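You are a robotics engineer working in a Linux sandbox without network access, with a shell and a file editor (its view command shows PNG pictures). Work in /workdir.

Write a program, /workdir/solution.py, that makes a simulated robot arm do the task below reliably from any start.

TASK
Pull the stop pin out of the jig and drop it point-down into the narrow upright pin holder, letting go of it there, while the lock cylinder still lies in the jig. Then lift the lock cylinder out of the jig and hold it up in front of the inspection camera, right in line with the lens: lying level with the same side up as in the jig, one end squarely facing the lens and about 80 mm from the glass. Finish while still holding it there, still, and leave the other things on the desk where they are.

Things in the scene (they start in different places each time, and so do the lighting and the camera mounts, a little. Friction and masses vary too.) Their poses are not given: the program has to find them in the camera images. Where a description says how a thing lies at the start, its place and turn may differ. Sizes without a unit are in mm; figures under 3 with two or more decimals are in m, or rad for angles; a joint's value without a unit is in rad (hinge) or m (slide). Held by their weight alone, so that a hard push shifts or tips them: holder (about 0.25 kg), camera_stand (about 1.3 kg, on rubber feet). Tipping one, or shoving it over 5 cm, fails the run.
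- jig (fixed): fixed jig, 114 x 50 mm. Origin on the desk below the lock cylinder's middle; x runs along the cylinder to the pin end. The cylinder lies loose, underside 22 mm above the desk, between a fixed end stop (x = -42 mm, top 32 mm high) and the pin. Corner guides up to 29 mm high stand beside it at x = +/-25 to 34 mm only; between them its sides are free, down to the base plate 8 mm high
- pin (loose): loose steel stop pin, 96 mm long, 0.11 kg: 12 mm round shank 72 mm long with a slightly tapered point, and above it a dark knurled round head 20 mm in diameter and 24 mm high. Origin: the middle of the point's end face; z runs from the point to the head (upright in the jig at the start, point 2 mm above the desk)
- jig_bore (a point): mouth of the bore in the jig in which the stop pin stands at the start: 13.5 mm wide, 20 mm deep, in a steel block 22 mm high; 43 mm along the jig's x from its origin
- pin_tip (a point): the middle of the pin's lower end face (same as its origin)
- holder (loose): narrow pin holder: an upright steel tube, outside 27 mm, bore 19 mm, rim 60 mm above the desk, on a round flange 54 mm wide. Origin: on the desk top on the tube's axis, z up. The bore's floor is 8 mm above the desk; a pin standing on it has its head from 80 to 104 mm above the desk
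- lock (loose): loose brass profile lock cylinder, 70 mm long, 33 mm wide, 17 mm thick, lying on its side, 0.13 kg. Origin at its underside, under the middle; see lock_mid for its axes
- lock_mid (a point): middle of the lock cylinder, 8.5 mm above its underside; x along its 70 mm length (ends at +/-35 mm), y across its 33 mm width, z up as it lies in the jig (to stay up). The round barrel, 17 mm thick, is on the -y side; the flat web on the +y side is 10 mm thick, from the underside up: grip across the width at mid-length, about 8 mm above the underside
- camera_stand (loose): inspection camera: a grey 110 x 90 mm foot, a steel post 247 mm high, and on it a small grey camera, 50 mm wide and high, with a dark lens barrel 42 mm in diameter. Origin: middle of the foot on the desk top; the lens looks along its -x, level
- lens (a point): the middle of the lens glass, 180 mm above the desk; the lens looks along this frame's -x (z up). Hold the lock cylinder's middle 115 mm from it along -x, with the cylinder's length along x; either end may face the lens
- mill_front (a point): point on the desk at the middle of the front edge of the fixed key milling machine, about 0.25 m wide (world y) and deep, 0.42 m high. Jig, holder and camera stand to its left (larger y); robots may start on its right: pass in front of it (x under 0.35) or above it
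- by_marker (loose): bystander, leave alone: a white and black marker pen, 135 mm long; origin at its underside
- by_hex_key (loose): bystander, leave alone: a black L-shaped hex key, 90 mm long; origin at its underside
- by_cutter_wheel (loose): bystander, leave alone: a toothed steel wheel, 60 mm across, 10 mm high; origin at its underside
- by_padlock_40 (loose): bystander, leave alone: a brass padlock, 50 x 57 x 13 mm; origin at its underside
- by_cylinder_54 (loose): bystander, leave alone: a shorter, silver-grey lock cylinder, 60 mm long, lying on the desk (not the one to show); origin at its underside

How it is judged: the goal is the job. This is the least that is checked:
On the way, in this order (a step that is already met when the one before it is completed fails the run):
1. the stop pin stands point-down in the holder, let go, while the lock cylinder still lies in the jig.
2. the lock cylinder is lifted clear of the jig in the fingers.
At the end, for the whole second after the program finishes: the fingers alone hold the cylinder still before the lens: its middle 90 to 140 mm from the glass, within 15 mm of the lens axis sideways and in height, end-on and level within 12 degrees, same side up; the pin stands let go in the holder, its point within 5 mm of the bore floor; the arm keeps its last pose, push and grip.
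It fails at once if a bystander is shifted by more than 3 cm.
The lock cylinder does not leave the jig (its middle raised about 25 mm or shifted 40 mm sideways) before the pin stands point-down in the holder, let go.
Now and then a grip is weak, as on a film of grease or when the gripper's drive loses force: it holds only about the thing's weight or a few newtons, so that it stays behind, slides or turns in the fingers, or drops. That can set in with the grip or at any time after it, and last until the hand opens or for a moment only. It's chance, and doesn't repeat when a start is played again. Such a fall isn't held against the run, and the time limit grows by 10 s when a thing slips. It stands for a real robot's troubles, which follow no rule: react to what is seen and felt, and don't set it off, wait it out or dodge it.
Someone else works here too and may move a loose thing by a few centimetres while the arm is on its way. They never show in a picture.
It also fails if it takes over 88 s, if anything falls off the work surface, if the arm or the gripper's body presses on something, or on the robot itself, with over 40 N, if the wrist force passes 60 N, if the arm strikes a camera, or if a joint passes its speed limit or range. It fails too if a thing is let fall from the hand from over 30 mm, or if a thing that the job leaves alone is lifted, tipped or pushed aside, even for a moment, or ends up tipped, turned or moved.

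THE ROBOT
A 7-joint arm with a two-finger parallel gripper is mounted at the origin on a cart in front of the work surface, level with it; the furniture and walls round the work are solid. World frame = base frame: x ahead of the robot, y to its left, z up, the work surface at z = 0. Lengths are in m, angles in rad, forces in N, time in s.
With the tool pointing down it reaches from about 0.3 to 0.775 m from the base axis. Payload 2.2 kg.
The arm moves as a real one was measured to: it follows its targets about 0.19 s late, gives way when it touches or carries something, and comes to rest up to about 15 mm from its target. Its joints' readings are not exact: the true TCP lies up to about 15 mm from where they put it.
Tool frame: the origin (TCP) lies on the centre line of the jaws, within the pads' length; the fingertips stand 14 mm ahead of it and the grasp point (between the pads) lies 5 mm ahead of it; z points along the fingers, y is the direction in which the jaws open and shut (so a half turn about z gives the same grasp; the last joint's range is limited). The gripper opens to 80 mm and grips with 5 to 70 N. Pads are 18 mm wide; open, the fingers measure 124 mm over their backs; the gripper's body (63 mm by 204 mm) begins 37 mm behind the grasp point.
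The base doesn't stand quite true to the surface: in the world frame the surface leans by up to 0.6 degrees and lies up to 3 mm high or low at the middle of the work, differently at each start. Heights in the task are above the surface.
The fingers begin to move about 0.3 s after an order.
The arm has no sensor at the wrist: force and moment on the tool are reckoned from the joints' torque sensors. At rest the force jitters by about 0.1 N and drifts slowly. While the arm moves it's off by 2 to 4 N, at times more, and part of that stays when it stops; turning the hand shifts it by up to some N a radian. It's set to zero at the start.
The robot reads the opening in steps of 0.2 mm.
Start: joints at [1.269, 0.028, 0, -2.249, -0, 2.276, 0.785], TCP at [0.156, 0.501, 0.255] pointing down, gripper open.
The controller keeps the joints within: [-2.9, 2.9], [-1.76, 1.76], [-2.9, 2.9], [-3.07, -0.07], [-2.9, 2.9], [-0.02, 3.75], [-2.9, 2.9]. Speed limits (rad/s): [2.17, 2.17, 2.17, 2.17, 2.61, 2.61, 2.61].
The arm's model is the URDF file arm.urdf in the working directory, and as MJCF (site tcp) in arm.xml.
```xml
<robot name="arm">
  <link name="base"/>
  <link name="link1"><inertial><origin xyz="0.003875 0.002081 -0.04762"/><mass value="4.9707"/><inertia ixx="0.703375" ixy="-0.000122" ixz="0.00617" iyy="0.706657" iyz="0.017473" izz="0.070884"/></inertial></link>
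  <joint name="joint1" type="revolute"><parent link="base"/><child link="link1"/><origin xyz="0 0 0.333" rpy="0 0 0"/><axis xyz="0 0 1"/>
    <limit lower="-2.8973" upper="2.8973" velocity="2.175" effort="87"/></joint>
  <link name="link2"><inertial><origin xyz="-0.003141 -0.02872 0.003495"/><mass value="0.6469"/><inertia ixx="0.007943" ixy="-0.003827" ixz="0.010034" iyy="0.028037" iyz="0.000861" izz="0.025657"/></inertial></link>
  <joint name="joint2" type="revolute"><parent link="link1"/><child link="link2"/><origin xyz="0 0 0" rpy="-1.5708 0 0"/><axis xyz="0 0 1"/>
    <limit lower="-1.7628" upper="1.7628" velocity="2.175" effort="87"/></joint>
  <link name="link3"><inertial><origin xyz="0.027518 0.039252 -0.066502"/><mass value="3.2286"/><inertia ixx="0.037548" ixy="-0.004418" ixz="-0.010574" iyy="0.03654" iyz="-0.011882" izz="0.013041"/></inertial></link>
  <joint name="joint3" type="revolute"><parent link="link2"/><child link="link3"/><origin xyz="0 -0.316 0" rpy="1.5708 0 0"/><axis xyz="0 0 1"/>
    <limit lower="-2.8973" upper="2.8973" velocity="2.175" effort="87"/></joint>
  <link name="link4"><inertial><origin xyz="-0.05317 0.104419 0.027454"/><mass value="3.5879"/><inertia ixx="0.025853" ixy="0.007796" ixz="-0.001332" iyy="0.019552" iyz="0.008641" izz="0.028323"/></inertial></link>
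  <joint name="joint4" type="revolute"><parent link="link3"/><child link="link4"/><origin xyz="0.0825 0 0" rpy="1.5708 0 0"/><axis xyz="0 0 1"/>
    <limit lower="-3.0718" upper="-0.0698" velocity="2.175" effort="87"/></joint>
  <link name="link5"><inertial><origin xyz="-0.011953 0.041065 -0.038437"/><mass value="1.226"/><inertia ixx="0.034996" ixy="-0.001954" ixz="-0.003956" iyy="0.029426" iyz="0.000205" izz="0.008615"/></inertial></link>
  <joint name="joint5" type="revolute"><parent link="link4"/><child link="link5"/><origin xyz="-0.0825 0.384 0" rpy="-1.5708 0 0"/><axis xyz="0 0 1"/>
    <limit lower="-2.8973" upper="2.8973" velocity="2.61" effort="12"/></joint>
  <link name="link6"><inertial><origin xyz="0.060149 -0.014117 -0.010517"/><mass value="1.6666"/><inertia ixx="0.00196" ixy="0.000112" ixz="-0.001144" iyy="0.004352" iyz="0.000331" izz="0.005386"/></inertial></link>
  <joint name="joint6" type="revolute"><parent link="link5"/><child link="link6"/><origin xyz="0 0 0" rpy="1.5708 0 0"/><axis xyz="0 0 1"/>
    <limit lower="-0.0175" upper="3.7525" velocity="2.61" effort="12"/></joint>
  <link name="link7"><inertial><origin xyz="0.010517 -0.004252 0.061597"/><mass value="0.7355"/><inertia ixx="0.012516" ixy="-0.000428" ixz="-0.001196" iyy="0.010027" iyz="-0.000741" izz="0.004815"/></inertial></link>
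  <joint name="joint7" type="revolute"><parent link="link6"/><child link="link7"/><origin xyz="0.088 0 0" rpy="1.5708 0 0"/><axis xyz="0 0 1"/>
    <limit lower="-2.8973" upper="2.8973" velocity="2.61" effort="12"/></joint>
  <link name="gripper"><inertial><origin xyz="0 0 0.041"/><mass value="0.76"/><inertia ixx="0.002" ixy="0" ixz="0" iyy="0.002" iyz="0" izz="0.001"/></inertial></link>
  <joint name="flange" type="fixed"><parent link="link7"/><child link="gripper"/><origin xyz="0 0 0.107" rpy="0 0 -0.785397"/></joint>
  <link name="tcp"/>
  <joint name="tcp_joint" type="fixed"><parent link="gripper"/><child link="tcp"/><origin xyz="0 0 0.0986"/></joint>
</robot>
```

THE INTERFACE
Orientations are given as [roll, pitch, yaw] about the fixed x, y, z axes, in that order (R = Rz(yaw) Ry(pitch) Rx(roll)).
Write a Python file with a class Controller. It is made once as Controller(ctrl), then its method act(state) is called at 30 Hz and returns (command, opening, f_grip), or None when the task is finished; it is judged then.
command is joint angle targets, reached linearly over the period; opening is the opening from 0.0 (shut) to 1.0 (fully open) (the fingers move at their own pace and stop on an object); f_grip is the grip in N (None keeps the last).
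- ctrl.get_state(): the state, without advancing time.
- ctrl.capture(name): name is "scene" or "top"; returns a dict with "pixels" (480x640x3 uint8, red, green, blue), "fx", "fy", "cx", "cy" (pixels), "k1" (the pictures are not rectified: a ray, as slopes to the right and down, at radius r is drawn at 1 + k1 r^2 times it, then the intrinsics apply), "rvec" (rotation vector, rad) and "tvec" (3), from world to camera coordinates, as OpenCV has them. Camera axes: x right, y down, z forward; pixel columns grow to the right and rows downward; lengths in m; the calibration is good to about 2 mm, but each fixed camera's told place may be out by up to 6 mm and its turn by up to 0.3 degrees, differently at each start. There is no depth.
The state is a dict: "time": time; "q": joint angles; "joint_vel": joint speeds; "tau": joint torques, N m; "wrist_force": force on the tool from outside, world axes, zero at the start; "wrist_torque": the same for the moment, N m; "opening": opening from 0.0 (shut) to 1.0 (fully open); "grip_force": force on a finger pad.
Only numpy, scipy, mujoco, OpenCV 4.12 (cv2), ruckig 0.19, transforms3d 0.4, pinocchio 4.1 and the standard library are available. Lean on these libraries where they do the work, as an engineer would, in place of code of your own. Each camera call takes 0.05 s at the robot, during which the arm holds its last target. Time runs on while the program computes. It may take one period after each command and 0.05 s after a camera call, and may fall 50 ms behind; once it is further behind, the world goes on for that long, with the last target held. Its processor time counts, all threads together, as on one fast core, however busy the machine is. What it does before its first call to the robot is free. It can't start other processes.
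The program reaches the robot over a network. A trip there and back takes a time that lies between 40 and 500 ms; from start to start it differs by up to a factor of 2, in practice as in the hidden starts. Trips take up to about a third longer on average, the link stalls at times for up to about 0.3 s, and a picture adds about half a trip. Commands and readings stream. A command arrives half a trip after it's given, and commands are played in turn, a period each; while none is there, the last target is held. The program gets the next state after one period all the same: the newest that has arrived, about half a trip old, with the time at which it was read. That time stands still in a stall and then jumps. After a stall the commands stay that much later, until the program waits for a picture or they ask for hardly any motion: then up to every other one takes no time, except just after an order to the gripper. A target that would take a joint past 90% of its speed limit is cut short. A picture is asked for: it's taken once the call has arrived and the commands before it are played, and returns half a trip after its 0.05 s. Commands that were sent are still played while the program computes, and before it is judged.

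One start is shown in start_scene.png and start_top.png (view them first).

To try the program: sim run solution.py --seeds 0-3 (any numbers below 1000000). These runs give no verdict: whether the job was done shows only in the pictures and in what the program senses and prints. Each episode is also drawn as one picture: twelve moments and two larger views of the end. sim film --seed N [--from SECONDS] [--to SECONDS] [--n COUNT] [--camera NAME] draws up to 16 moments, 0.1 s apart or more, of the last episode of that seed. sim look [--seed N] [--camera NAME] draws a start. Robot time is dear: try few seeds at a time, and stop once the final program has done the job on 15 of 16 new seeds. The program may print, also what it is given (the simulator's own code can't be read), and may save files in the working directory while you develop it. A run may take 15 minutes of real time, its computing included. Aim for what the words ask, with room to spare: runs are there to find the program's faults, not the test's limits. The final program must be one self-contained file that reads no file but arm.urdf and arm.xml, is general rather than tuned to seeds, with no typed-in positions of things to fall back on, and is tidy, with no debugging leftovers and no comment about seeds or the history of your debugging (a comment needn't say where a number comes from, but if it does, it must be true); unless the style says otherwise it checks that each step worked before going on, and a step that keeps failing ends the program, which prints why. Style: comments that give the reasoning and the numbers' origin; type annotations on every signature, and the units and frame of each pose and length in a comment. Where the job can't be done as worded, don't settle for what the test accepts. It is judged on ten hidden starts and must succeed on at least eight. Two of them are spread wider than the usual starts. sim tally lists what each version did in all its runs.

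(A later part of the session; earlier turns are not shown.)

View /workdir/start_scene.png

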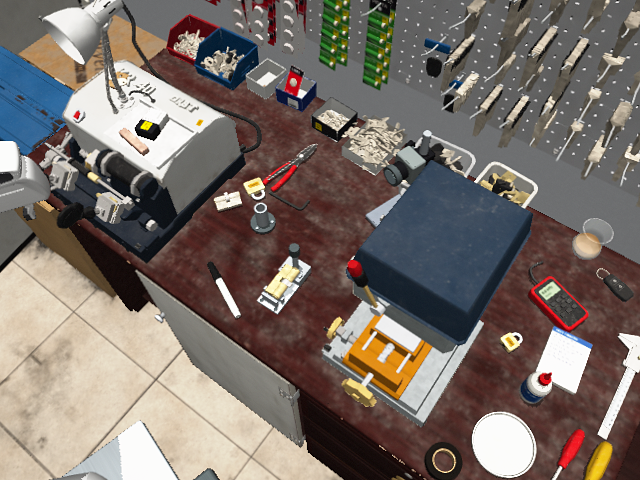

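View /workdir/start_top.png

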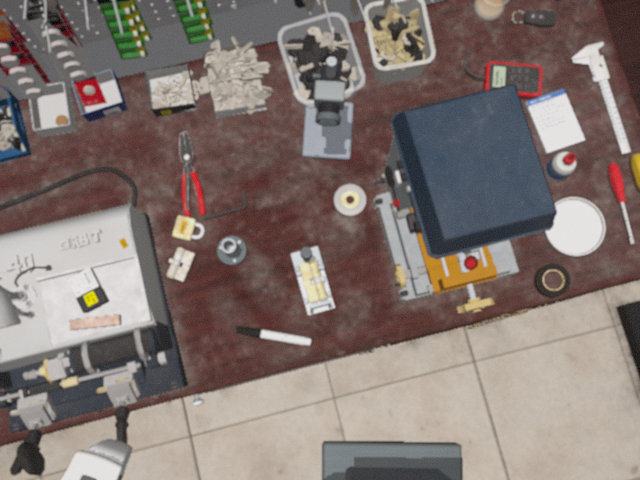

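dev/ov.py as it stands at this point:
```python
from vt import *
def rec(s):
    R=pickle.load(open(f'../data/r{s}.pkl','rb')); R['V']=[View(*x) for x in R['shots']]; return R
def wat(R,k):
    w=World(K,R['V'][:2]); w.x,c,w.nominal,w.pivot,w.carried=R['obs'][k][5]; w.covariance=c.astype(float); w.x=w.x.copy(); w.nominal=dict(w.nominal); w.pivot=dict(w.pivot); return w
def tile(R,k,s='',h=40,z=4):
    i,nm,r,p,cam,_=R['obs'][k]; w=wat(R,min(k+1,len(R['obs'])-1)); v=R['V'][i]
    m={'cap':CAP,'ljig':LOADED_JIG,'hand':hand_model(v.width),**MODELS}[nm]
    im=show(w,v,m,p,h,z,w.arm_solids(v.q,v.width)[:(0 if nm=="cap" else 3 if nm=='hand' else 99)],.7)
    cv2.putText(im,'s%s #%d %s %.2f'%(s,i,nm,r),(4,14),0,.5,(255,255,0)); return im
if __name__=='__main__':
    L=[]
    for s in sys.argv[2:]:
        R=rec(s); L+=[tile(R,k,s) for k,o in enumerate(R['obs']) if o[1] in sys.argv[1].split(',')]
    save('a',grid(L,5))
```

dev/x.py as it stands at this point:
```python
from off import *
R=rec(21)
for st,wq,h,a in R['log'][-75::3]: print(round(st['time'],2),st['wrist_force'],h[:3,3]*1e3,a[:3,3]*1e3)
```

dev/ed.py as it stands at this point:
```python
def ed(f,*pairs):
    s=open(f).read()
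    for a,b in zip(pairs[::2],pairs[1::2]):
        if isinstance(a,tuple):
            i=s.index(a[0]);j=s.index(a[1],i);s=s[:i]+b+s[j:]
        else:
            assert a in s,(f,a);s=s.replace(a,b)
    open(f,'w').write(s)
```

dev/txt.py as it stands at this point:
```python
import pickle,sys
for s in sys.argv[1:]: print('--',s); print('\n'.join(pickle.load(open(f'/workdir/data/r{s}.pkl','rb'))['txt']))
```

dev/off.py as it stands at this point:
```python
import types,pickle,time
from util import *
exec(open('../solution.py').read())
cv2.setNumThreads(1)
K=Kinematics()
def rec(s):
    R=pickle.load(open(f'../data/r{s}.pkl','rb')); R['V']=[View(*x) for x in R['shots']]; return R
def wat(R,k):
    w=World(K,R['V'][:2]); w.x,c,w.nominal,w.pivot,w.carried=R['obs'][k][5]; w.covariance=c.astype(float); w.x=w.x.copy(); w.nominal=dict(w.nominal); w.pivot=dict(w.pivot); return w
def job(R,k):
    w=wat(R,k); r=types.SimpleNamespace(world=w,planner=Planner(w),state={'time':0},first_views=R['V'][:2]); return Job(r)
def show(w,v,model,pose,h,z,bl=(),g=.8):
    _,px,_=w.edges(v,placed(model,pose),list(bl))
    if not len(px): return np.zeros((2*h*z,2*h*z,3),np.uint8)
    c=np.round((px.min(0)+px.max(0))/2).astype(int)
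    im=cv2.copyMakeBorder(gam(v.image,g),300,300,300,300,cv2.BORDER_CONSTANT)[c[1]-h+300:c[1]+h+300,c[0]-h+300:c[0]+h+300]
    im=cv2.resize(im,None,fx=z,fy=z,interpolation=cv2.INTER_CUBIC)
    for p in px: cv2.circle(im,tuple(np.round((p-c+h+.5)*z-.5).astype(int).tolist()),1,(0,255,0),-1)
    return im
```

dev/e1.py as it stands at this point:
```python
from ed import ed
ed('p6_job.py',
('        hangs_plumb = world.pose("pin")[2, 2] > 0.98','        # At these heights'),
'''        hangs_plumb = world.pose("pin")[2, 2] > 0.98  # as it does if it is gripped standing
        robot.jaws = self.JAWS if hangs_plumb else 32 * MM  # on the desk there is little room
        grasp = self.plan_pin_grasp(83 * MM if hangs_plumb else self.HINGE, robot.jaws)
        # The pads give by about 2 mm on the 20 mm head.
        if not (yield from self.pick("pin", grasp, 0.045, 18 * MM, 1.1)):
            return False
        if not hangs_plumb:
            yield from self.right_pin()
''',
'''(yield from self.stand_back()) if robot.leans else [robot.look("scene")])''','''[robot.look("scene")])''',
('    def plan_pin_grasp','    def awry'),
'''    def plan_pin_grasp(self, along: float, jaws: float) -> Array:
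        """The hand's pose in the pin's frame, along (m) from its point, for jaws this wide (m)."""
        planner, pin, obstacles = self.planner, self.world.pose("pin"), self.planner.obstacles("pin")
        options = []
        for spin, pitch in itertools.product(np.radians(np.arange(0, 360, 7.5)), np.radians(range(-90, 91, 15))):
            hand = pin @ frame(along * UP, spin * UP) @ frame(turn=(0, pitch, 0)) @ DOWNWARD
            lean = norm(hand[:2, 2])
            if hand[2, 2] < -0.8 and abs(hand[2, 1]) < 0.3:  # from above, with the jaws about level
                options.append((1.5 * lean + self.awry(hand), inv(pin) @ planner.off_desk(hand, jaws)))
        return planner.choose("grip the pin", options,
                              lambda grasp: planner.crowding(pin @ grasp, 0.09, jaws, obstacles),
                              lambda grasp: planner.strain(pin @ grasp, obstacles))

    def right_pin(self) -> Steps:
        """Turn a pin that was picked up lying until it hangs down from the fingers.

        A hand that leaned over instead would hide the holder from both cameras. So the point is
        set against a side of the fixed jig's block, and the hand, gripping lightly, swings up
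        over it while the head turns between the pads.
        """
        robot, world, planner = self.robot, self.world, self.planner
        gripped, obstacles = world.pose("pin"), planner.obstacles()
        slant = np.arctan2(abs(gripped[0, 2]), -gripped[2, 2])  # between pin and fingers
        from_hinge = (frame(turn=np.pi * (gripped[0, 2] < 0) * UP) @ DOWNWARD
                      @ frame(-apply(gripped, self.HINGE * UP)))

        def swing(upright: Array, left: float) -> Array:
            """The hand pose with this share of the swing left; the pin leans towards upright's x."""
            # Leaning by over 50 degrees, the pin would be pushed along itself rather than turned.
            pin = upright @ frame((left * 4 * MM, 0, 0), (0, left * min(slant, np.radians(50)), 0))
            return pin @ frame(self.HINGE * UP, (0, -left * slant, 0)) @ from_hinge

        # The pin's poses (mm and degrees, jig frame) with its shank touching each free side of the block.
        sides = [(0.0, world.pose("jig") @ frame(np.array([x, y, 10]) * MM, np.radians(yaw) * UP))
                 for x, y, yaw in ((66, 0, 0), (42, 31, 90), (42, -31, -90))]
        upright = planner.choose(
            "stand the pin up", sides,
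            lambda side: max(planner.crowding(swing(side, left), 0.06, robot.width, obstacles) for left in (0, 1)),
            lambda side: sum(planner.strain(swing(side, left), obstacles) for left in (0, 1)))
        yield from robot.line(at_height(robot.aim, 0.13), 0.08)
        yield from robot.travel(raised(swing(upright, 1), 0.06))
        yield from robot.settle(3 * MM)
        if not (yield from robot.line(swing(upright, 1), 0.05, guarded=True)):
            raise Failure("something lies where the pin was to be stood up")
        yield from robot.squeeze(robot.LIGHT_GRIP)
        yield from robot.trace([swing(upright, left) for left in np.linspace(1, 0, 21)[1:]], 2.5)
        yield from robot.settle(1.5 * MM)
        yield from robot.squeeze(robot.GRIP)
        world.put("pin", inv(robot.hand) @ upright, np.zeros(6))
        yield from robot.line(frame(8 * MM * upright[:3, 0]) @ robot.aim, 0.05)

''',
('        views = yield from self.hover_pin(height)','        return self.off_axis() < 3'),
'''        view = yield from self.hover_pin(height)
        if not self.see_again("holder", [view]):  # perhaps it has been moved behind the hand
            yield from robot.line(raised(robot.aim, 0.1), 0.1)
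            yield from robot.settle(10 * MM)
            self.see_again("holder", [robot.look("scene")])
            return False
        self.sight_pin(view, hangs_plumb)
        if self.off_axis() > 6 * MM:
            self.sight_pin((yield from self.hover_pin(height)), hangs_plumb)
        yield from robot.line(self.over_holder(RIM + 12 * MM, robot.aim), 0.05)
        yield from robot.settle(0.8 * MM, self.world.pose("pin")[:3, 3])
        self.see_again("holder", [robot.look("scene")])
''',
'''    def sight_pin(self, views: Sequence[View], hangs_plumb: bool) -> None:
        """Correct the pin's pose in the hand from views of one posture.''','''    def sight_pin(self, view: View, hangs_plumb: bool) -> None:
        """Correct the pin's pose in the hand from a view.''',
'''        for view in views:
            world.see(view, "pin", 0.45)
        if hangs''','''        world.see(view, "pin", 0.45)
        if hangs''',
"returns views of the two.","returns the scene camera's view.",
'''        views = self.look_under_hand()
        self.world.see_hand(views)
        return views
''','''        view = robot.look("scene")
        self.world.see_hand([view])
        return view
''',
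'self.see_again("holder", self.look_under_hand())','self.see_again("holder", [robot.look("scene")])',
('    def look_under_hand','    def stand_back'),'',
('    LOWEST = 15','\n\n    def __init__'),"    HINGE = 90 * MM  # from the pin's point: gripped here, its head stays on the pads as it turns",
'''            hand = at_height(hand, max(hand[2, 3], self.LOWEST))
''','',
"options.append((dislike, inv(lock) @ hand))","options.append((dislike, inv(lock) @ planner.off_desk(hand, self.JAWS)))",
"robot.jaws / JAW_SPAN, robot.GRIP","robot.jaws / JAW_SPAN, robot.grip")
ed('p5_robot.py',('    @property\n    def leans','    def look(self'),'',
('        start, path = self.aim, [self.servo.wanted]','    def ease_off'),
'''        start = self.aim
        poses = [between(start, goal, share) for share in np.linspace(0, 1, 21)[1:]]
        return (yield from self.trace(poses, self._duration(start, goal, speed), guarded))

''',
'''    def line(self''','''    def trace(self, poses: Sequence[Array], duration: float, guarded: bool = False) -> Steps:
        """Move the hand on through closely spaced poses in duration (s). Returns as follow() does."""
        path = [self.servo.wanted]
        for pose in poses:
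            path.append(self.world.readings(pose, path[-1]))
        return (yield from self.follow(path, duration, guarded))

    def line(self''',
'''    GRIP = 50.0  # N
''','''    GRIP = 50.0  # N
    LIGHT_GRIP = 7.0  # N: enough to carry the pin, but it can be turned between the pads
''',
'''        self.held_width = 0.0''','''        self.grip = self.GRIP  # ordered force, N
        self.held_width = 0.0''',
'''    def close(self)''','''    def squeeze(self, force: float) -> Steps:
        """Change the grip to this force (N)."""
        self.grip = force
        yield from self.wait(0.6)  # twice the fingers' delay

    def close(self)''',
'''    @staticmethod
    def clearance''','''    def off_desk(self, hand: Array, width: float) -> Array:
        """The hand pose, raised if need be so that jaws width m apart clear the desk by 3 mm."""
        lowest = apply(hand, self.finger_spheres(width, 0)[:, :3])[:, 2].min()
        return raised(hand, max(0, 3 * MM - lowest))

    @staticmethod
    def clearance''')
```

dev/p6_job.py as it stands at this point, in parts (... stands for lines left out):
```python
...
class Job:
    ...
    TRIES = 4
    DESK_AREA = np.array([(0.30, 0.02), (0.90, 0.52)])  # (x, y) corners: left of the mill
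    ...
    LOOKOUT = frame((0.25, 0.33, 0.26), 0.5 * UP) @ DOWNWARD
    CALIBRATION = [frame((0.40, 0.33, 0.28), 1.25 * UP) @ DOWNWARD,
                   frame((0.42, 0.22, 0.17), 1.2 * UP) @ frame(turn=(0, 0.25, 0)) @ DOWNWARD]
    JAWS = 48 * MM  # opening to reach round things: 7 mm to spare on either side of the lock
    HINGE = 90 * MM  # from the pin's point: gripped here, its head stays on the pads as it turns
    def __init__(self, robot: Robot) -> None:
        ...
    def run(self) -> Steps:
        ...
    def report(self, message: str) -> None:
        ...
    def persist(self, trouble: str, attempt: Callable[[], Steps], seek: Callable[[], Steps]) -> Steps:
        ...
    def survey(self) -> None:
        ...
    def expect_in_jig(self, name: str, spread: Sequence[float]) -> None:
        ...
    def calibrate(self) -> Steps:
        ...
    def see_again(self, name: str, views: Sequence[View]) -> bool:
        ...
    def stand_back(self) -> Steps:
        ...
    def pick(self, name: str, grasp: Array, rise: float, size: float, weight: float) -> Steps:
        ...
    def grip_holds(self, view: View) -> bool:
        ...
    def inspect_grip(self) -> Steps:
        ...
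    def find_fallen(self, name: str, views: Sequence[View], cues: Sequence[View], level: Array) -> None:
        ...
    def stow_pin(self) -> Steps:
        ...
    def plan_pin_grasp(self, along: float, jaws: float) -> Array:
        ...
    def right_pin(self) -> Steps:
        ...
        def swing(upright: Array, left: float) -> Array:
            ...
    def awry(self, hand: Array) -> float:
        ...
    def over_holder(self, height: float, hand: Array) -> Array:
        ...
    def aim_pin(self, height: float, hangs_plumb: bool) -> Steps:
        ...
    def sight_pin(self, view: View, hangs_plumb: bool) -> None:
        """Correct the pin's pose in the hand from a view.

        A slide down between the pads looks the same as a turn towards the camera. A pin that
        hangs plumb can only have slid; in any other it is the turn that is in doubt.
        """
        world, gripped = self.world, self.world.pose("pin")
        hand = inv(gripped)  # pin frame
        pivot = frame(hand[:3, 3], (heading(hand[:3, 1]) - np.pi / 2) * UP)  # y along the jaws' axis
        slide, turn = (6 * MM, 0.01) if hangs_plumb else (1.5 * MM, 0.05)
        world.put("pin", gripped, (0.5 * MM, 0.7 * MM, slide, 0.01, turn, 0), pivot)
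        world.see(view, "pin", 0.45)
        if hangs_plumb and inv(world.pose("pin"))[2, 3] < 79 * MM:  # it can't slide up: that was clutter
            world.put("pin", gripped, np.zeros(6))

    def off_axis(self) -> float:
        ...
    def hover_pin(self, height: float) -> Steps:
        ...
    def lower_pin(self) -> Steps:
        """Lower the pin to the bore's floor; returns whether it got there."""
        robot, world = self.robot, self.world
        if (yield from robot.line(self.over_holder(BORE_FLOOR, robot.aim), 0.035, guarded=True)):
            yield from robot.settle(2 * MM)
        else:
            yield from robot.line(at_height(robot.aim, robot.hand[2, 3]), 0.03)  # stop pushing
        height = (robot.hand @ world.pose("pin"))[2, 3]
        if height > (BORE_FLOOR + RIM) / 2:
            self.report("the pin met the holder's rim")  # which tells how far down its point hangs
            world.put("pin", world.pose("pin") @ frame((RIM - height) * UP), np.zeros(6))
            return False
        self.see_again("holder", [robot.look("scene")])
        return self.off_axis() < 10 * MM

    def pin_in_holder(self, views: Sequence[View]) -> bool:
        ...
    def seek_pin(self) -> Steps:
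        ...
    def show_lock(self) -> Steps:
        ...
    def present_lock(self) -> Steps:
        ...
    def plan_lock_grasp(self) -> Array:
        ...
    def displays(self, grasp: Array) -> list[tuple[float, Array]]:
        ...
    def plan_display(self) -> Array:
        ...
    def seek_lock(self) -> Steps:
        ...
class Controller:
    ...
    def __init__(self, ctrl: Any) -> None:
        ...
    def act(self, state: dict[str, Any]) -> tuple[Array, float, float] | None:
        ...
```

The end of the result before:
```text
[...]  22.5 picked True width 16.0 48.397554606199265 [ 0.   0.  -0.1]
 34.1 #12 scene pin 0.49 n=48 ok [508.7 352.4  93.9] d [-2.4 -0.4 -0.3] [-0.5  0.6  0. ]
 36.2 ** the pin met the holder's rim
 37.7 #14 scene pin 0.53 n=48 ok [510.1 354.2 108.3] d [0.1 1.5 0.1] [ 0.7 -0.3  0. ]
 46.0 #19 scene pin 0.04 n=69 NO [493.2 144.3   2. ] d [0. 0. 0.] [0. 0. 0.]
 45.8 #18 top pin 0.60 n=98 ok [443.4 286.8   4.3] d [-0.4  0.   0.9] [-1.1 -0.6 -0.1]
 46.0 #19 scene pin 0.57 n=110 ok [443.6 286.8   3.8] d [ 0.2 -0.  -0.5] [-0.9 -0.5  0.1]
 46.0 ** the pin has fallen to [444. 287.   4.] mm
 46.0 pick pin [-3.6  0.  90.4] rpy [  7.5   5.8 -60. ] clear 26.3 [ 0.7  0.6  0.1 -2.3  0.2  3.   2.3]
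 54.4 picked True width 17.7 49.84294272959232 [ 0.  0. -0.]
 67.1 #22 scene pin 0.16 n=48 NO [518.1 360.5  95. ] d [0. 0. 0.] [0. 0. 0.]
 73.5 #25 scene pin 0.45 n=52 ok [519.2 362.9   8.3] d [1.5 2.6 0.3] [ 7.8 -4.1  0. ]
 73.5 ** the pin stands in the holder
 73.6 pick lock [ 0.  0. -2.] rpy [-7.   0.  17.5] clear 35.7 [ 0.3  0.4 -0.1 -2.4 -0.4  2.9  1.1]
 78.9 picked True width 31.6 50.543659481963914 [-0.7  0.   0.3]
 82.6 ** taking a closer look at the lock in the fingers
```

```bash
cd /workdir/dev && cat > x.py <<'E'
from ov import *
L=[]
for s in (22,26):
    R=rec(s); L+=[tile(R,k,s,36,5) for k,o in enumerate(R['obs']) if o[1]=='pin' and (o[5][4]=='pin' or abs(o[3][2,3]-.008)<.0005)]
save('a',grid(L,3))
E
python x.py
```

View /workdir/dev/a.png

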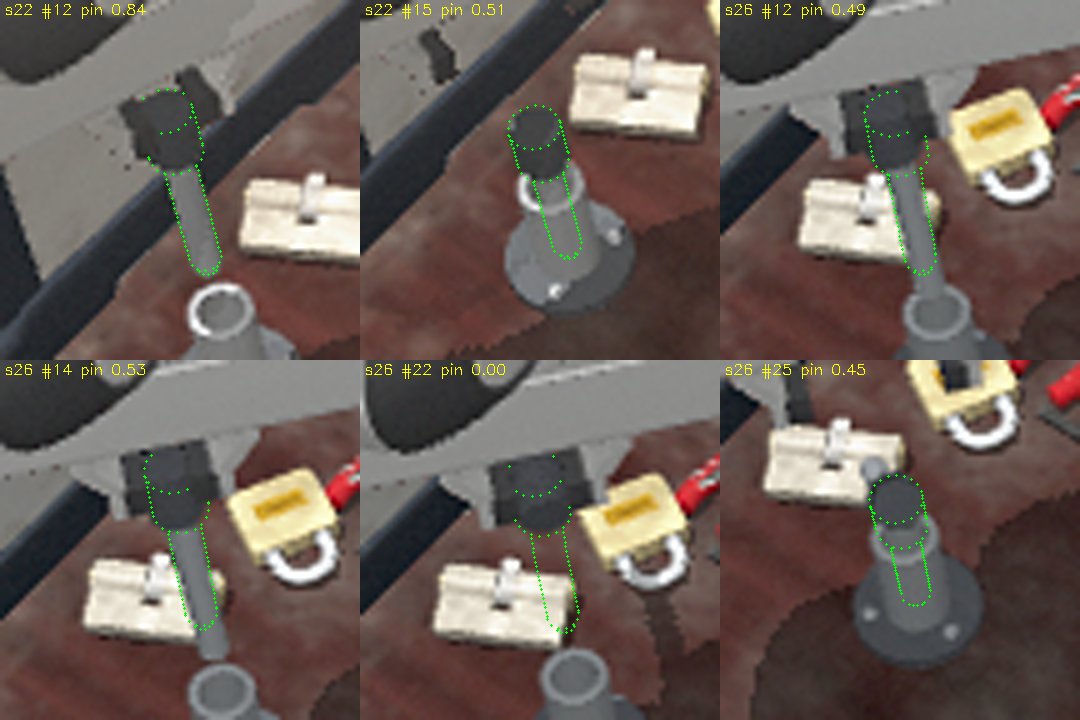

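```bash
cd /workdir/dev && cat > e1.py <<'E'
from ed import ed
ed('p6_job.py',
'''            lean = norm(hand[:2, 2])
            if hand[2, 2] < -0.8 and abs(hand[2, 1]) < 0.3:  # from above, with the jaws about level
                options.append((1.5 * lean + self.awry(hand), inv(pin) @ planner.off_desk(hand, jaws)))
''','''            if hand[2, 2] < -0.75 and abs(hand[2, 1]) < 0.3:  # from above, with the jaws about level
                grasp = inv(pin) @ planner.off_desk(hand, jaws)
                if norm(grasp[:2, 3]) < 7 * MM:  # the pads reach 9 mm past the grasp point
                    options.append((1.5 * norm(hand[:2, 2]) + self.awry(hand), grasp))
''',
'''            pin = upright @ frame((left * 4 * MM, 0, 0), (0, left * min(slant, np.radians(50)), 0))
''','''            # While it leans it touches with its point, not with its 6 mm thick side.
            pin = upright @ frame((-left * 6 * MM, 0, 0), (0, left * min(slant, np.radians(48)), 0))
''',"Leaning by over 50 degrees","Leaning by much over 45 degrees",
'''        yield from robot.travel(raised(swing(upright, 1), 0.06))
        yield from robot.settle(3 * MM)
        if not (yield from robot.line(swing(upright, 1), 0.05, guarded=True)):
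            raise Failure("something lies where the pin was to be stood up")
        yield from robot.squeeze(robot.LIGHT_GRIP)
''','''        clear_of_block = frame(12 * MM * upright[:3, 0])
        yield from robot.travel(raised(clear_of_block @ swing(upright, 1), 0.04))
        if not (yield from robot.line(clear_of_block @ swing(upright, 1), 0.05, guarded=True)):
            raise Failure("something lies where the pin was to be stood up")
        yield from robot.squeeze(robot.LIGHT_GRIP)
        yield from robot.line(swing(upright, 1), 0.03)
''',
"robot.line(frame(8 * MM * upright[:3, 0]) @ robot.aim, 0.05)","robot.line(clear_of_block @ robot.aim, 0.05)",
'''[1:]], 2.5)
        yield from robot.settle(1.5 * MM)''','''[1:]], 2.2)
        yield from robot.settle(2.5 * MM)''',
'''        self.sight_pin(view, hangs_plumb)
        if self.off''','''        if not self.sight_pin(view, hangs_plumb):
            return False
        if self.off''',
'''hangs_plumb: bool) -> None:
        """Correct the pin's pose in the hand from a view.''','''hangs_plumb: bool) -> bool:
        """Correct the pin's pose in the hand from a view; returns whether that pose can be relied on.''',
'''        slide, turn = (6 * MM, 0.01) if hangs_plumb else (1.5 * MM, 0.05)
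        world.put("pin", gripped, (0.5 * MM, 0.7 * MM, slide, 0.01, turn, 0), pivot)
        world.see(view, "pin", 0.45)
''','''        slide, roll, turn = (6 * MM, 0.01, 0.01) if hangs_plumb else (2 * MM, 0.02, 0.06)
        world.put("pin", gripped, (0.5 * MM, 0.7 * MM, slide, roll, turn, 0), pivot)
        seen = world.see(view, "pin", 0.45) > 0
''',
'''that was clutter
            world.put("pin", gripped, np.zeros(6))
''','''that was clutter
            world.put("pin", gripped, np.zeros(6))
        return seen or hangs_plumb
''',"return self.off_axis() < 10 * MM","return self.off_axis() < 7 * MM")
E
python e1.py;  sh goi.sh 26,27,28 "WHAT='pin';SPAN=(1.3,2.6)"; python txt.py 26 27 28 | grep "refit\|pick\|^--\| lock \| pin "
```

```text
seed 26: ran (64.66 s, 5.0 s of it while the program computed)
  peaks (forces smoothed over 0.04 s; joint_speed as a share of its limit): {'wrist_N': 4.18, 'joint_speed': 0.59}
    inject pin 11.3 [493.3 143.3 179. ]
     12.2 s  the pin slipped from the fingers
     16.2 s  the pin has fallen to [512. 227.   7.] mm
     46.6 s  the pin stands in the holder
     52.1 s  poor grip on the lock: 32.5 mm, 2 N
     57.4 s  taking a closer look at the lock in the fingers
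     63.3 s  the lock's middle is held at [-114.    1.   -1.] mm in the lens's frame
seed 27: ran (20.87 s, 3.99 s of it while the program computed)
  peaks (forces smoothed over 0.04 s; joint_speed as a share of its limit): {'wrist_N': 1.55, 'joint_speed': 0.49}; upsets: ['holder was moved 32 mm at 3.4 s']
    inject pin 12.5 [564.9 272.3 178.6]
     13.4 s  the holder has moved by 33 mm
     13.6 s  the pin slipped from the fingers
     17.7 s  the pin has fallen to [555. 342.   5.] mm
    Giving up: the hand has no room or reach to grip the pin
seed 28: ran (56.55 s, 5.06 s of it while the program computed)
  peaks (forces smoothed over 0.04 s; joint_speed as a share of its limit): {'wrist_N': 3.84, 'joint_speed': 0.59}
    inject pin 11.4 [486.5 316.9 178.7]
     12.4 s  the pin slipped from the fingers
     16.5 s  the pin has fallen to [506. 349.   6.] mm
     40.7 s  the pin stands in the holder
     49.9 s  taking a closer look at the lock in the fingers
     55.2 s  the lock's middle is held at [-115.   -0.   -0.] mm in the lens's frame
seed 26 drawn, picture: /workdir/pics/film_64_26.png
seed 27 drawn, picture: /workdir/pics/film_64_27.png
seed 28 drawn, picture: /workdir/pics/film_64_28.png
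3 run
-- 26
  5.6 pick pin [ 0.  0. 83.] rpy [ 0.  0. 55.] clear 24.4 [ 0.3  0.3 -0.  -2.3 -0.   2.7  0.1]
  9.6 picked True width 17.7 49.99425061047077 [0.3 0.  0.6]
 12.2 ** the pin slipped from the fingers
 16.2 #9 scene pin 0.04 n=69 NO [493.1 144.5   2. ] d [0. 0. 0.] [0. 0. 0.]
 16.1 #8 top pin 0.50 n=106 ok [511.4 227.6   7.2] d [ 0.  -0.8 -0.8] [ 0.5 -0.1  0.3]
 16.2 #9 scene pin 0.61 n=119 ok [512.4 227.4   7.2] d [ 1.  -0.3 -0.1] [-0.1  0.   1.8]
 16.2 ** the pin has fallen to [512. 227.   7.] mm
 16.2 pick pin [-4.4 -0.  90. ] rpy [-0.  -0.3 74.1] clear -3.8 [ 0.5  0.7 -0.  -1.9 -0.   2.6  0. ]
 25.4 picked True width 17.7 49.744882732629776 [-0.2  0.   0.2]
 40.6 #12 scene pin 0.63 n=48 ok [509.3 352.3  95.7] d [-1.9 -1.3 -0.3] [-0.9  0.8  0. ]
 46.6 #15 scene pin 0.49 n=52 ok [512.  354.2   8. ] d [0.1 0.8 0. ] [ 2.3 -0.3  0. ]
 46.6 ** the pin stands in the holder
 46.7 pick lock [-0. -0. -2.] rpy [-7.  -0.  17.5] clear 35.5 [ 0.3  0.4 -0.1 -2.4 -0.4  2.8  1.1]
 53.8 picked True width 31.6 49.97776833494299 [-0.9  0.   0.4]
 57.4 ** taking a closer look at the lock in the fingers
 59.4 #22 scene lock 0.62 n=52 ok [518.9 198.3 177.7] d [-0.3 -0.  -0.1] [ 0.3  0.7 -0.7]
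   refit True [0.8 0.  2.1] [ 0.  -3.3 -0.1]
-- 27
  6.2 pick pin [ 0.  0. 83.] rpy [ 0.   0.  58.4] clear 45.1 [ 0.4  0.6 -0.  -1.9 -0.   2.5  0.2]
 10.6 picked True width 17.7 49.977862536907196 [0.1 0.  0.6]
 13.4 #8 scene pin -0.01 n=48 NO [490.8 347.2  97.6] d [0. 0. 0.] [0. 0. 0.]
 13.6 ** the pin slipped from the fingers
 17.7 #10 scene pin 0.03 n=72 NO [567.5 269.5   2. ] d [0. 0. 0.] [0. 0. 0.]
 17.5 #9 top pin 0.59 n=98 ok [555.1 342.3   4.9] d [-0.6 -0.5  1.6] [-1.  -0.2 -2.1]
 17.7 #10 scene pin 0.58 n=106 ok [555.4 342.2   5.1] d [ 0.2 -0.2  0.1] [-0.9 -0.5 -0.1]
 17.7 ** the pin has fallen to [555. 342.   5.] mm
-- 28
  5.8 pick pin [ 0.  0. 83.] rpy [ 0.   0.  67.2] clear 62.2 [ 0.6  0.5 -0.  -2.1 -0.   2.6  0.2]
  9.7 picked True width 17.7 49.89221524447203 [-0.2  0.   0.8]
 12.3 #8 scene pin 0.14 n=48 NO [568.5 319.9  95.8] d [0. 0. 0.] [0. 0. 0.]
 12.4 ** the pin slipped from the fingers
 16.5 #10 scene pin 0.02 n=70 NO [485.2 317.9   2. ] d [0. 0. 0.] [0. 0. 0.]
 16.4 #9 top pin 0.63 n=100 ok [505.7 349.3   8.3] d [-0.2 -0.2  0.3] [-0.  -0.   0.7]
 16.5 #10 scene pin 0.60 n=86 ok [505.6 349.3   6. ] d [-0.1  0.  -2.3] [-0.7 -0.1  0.1]
 16.5 ** the pin has fallen to [506. 349.   6.] mm
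 16.5 pick pin [-4.9 -0.  90.1] rpy [  0.    0.8 100.8] clear 11.9 [ 0.5  0.6 -0.  -2.  -0.   2.7 -0.5]
 22.9 picked True width 17.6 49.96788181364536 [ 0.2  0.  -0.4]
 34.6 #13 scene pin 0.83 n=48 ok [571.5 319.4  94.8] d [0.  2.  0.1] [ 1.1 -0.1 -0. ]
 40.7 #16 scene pin 0.56 n=53 ok [570.7 317.7   8. ] d [0.2 0.4 0. ] [ 1.  -0.2  0. ]
 40.7 ** the pin stands in the holder
 40.8 pick lock [ 0.  0. -2.] rpy [-7.   0.   7.2] clear 24.5 [ 0.6  0.5 -0.  -2.2 -0.2  2.6  1.5]
 46.0 picked True width 31.6 49.95336142054583 [-0.8  0.   1.2]
 49.9 ** taking a closer look at the lock in the fingers
 51.5 #23 scene lock 0.63 n=53 ok [576.  279.8 178.7] d [-0.1 -0.2 -0.1] [-0.1 -0.2  0.2]
   refit True [-2.   0.   0.1] [-0.   0.3  0. ]
```

```bash
cd /workdir/dev && cat > x.py <<'E'
from off import *
for s in (20,27):
    R=rec(s); j=job(R,-1); w=j.world; p=j.planner; pin=R['obs'][-1][3]; ob=p.obstacles('pin'); print(s,pin[:3,2],pin[:3,3],w.pose('holder')[:3,3])
    for spin,pitch in itertools.product(range(0,360,15),range(-120,121,15)):
        hand = pin @ frame(90 * MM * UP, np.radians(spin) * UP) @ frame(turn=(0, np.radians(pitch), 0)) @ DOWNWARD
        hand = p.off_desk(hand,.032)
        if hand[2,2]<-.75 and abs(hand[2,1])<.15:
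            print(spin,pitch,hand[:3,2],'crowd %.1f strain %.1f'%(p.crowding(hand,.09,.032,ob),p.strain(hand,ob)),'body %.0f nokey %.0f'%(1e3*p.clearance([hand],p.BODY,ob),1e3*p.clearance([hand],p.BODY,ob[:-3])),p.reach(hand))
E
python x.py
cat > inj2.py <<'E'

# dev only: pretend the grip is weak from some time on until the hand opens
_a2=Controller.act
def act2(s,st):
    if not hasattr(s,'n'): s.n=0; s.done=False
    if s.robot is not None:
        if s.robot.world.carried=='lock': s.n+=1
        elif s.n: s.done=True
        WEAK[0]=s.n>T0*30 and not s.done
    return _a2(s,st)
WEAK=[False]
_w=Robot.grip_is_weak.fget
Robot.grip_is_weak=property(lambda s: WEAK[0] or _w(s))
Controller.act=act2
E
sed 's/inj.py/inj2.py/' goi.sh > goj.sh; sh goj.sh 29,30 "T0=2.6"
```

```text
20 [-0.45  0.89  0.11] [0.51 0.35 0.  ] [0.4  0.41 0.  ]
0 -120 [-0.27  0.52 -0.81] crowd 0.1 strain 0.2 body 10 nokey 10 [-0.22  1.1   0.87 -1.9  -0.31  2.67 -0.67]
0 -105 [-0.17  0.32 -0.93] crowd 2.6 strain 42.6 body -2 nokey -2 [ 0.63  0.73  0.08 -1.87  0.61  2.6  -1.11]
0 -90 [-0.06  0.09 -0.99] crowd 5.7 strain 9.3 body -8 nokey -8 [ 0.71  0.73  0.02 -1.87  0.16  2.62 -0.68]
0 -75 [ 0.06 -0.14 -0.99] crowd 54.1 strain 22.1 body -50 nokey -12 [ 0.78  0.75 -0.02 -1.81 -0.24  2.5  -0.3 ]
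0 -60 [ 0.18 -0.36 -0.92] crowd 132.2 strain 45.5 body -86 nokey -11 [ 0.86  0.8  -0.04 -1.7  -0.5   2.28 -0.07]
0 -45 [ 0.28 -0.56 -0.78] crowd 169.8 strain 68.3 body -98 nokey -9 [ 0.94  0.89 -0.06 -1.56 -0.65  2.03  0.06]
180 45 [ 0.28 -0.56 -0.78] crowd 127.0 strain 95.5 body -83 nokey -8 [ 1.58  1.16 -0.84 -1.59  0.2   2.15  2.72]
180 60 [ 0.18 -0.36 -0.92] crowd 132.2 strain 81.6 body -86 nokey -11 [ 1.55  1.07 -0.82 -1.7   0.45  2.29  2.51]
180 75 [ 0.06 -0.14 -0.99] crowd 54.1 strain 31.5 body -50 nokey -12 [ 1.35  0.9  -0.61 -1.79  0.51  2.44  2.37]
180 90 [-0.06  0.09 -0.99] crowd 5.7 strain 9.3 body -8 nokey -8 [ 0.71  0.73  0.02 -1.87  0.16  2.62  2.46]
180 105 [-0.17  0.32 -0.93] crowd 2.5 strain 42.5 body -1 nokey -1 [ 0.63  0.73  0.08 -1.87  0.61  2.6   2.03]
180 120 [-0.27  0.52 -0.81] crowd 0.0 strain 3.7 body 10 nokey 10 [ 0.54  0.76  0.1  -1.84  0.94  2.45  1.7 ]
27 [-0.46  0.88  0.11] [0.56 0.34 0.01] [0.46 0.36 0.  ]
0 -120 [-0.28  0.52 -0.81] crowd 10.5 strain 0.2 body -16 nokey -16 [-0.19  1.15  0.85 -1.72 -0.28  2.54 -0.74]
0 -105 [-0.17  0.32 -0.93] crowd 10.5 strain 23.0 body -16 nokey -16 [ 0.58  0.81  0.06 -1.71  0.55  2.51 -1.1 ]
0 -90 [-0.05  0.09 -0.99] crowd 6.6 strain 61.7 body -10 nokey -10 [ 0.65  0.8   0.02 -1.72  0.15  2.54 -0.73]
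0 -75 [ 0.07 -0.14 -0.99] crowd 28.1 strain 32.6 body -33 nokey -0 [ 0.73  0.82 -0.02 -1.66 -0.23  2.44 -0.38]
0 -60 [ 0.19 -0.36 -0.91] crowd 106.0 strain 56.8 body -75 nokey 12 [ 0.8   0.87 -0.04 -1.56 -0.49  2.26 -0.15]
0 -45 [ 0.29 -0.56 -0.78] crowd 230.2 strain 121.9 body -117 nokey 23 [ 0.88  0.96 -0.06 -1.43 -0.67  2.02 -0.02]
180 45 [ 0.29 -0.56 -0.78] crowd 230.2 strain 177.5 body -117 nokey 23 [ 1.5   1.25 -0.9  -1.46  0.28  2.13  2.64]
180 60 [ 0.19 -0.36 -0.91] crowd 106.0 strain 85.8 body -75 nokey 12 [ 1.42  1.11 -0.79 -1.57  0.41  2.27  2.49]
180 75 [ 0.07 -0.14 -0.99] crowd 28.1 strain 72.9 body -33 nokey -0 [ 1.24  0.95 -0.6  -1.65  0.49  2.39  2.34]
180 90 [-0.05  0.09 -0.99] crowd 6.5 strain 61.7 body -10 nokey -10 [ 0.65  0.8   0.02 -1.72  0.15  2.54  2.41]
180 105 [-0.17  0.32 -0.93] crowd 10.5 strain 23.0 body -16 nokey -16 [ 0.58  0.81  0.06 -1.71  0.55  2.51  2.04]
180 120 [-0.28  0.52 -0.81] crowd 10.6 strain 0.1 body -16 nokey -16 [ 0.49  0.84  0.09 -1.67  0.85  2.37  1.75]
seed 29: ran (49.23 s, 5.12 s of it while the program computed)
  peaks (forces smoothed over 0.04 s; joint_speed as a share of its limit): {'wrist_N': 4.04, 'joint_speed': 0.58}
     19.1 s  the pin stands in the holder
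     29.9 s  the grip has gone weak: setting the lock down to grip it again
     37.5 s  the pin stands in the holder
     37.5 s  the lock lies in the jig
     47.9 s  the lock's middle is held at [-118.    3.   -1.] mm in the lens's frame
seed 30: ran (46.84 s, 3.04 s of it while the program computed)
  peaks (forces smoothed over 0.04 s; joint_speed as a share of its limit): {'wrist_N': 3.79, 'joint_speed': 0.57}
     17.1 s  the pin stands in the holder
     26.9 s  the grip has gone weak: setting the lock down to grip it again
     34.3 s  the pin stands in the holder
     34.3 s  the lock lies in the jig
     45.5 s  the lock's middle is held at [-115.   -2.   -0.] mm in the lens's frame
seed 29 drawn, picture: /workdir/pics/film_66_29.png
seed 30 drawn, picture: /workdir/pics/film_66_30.png
2 run
```

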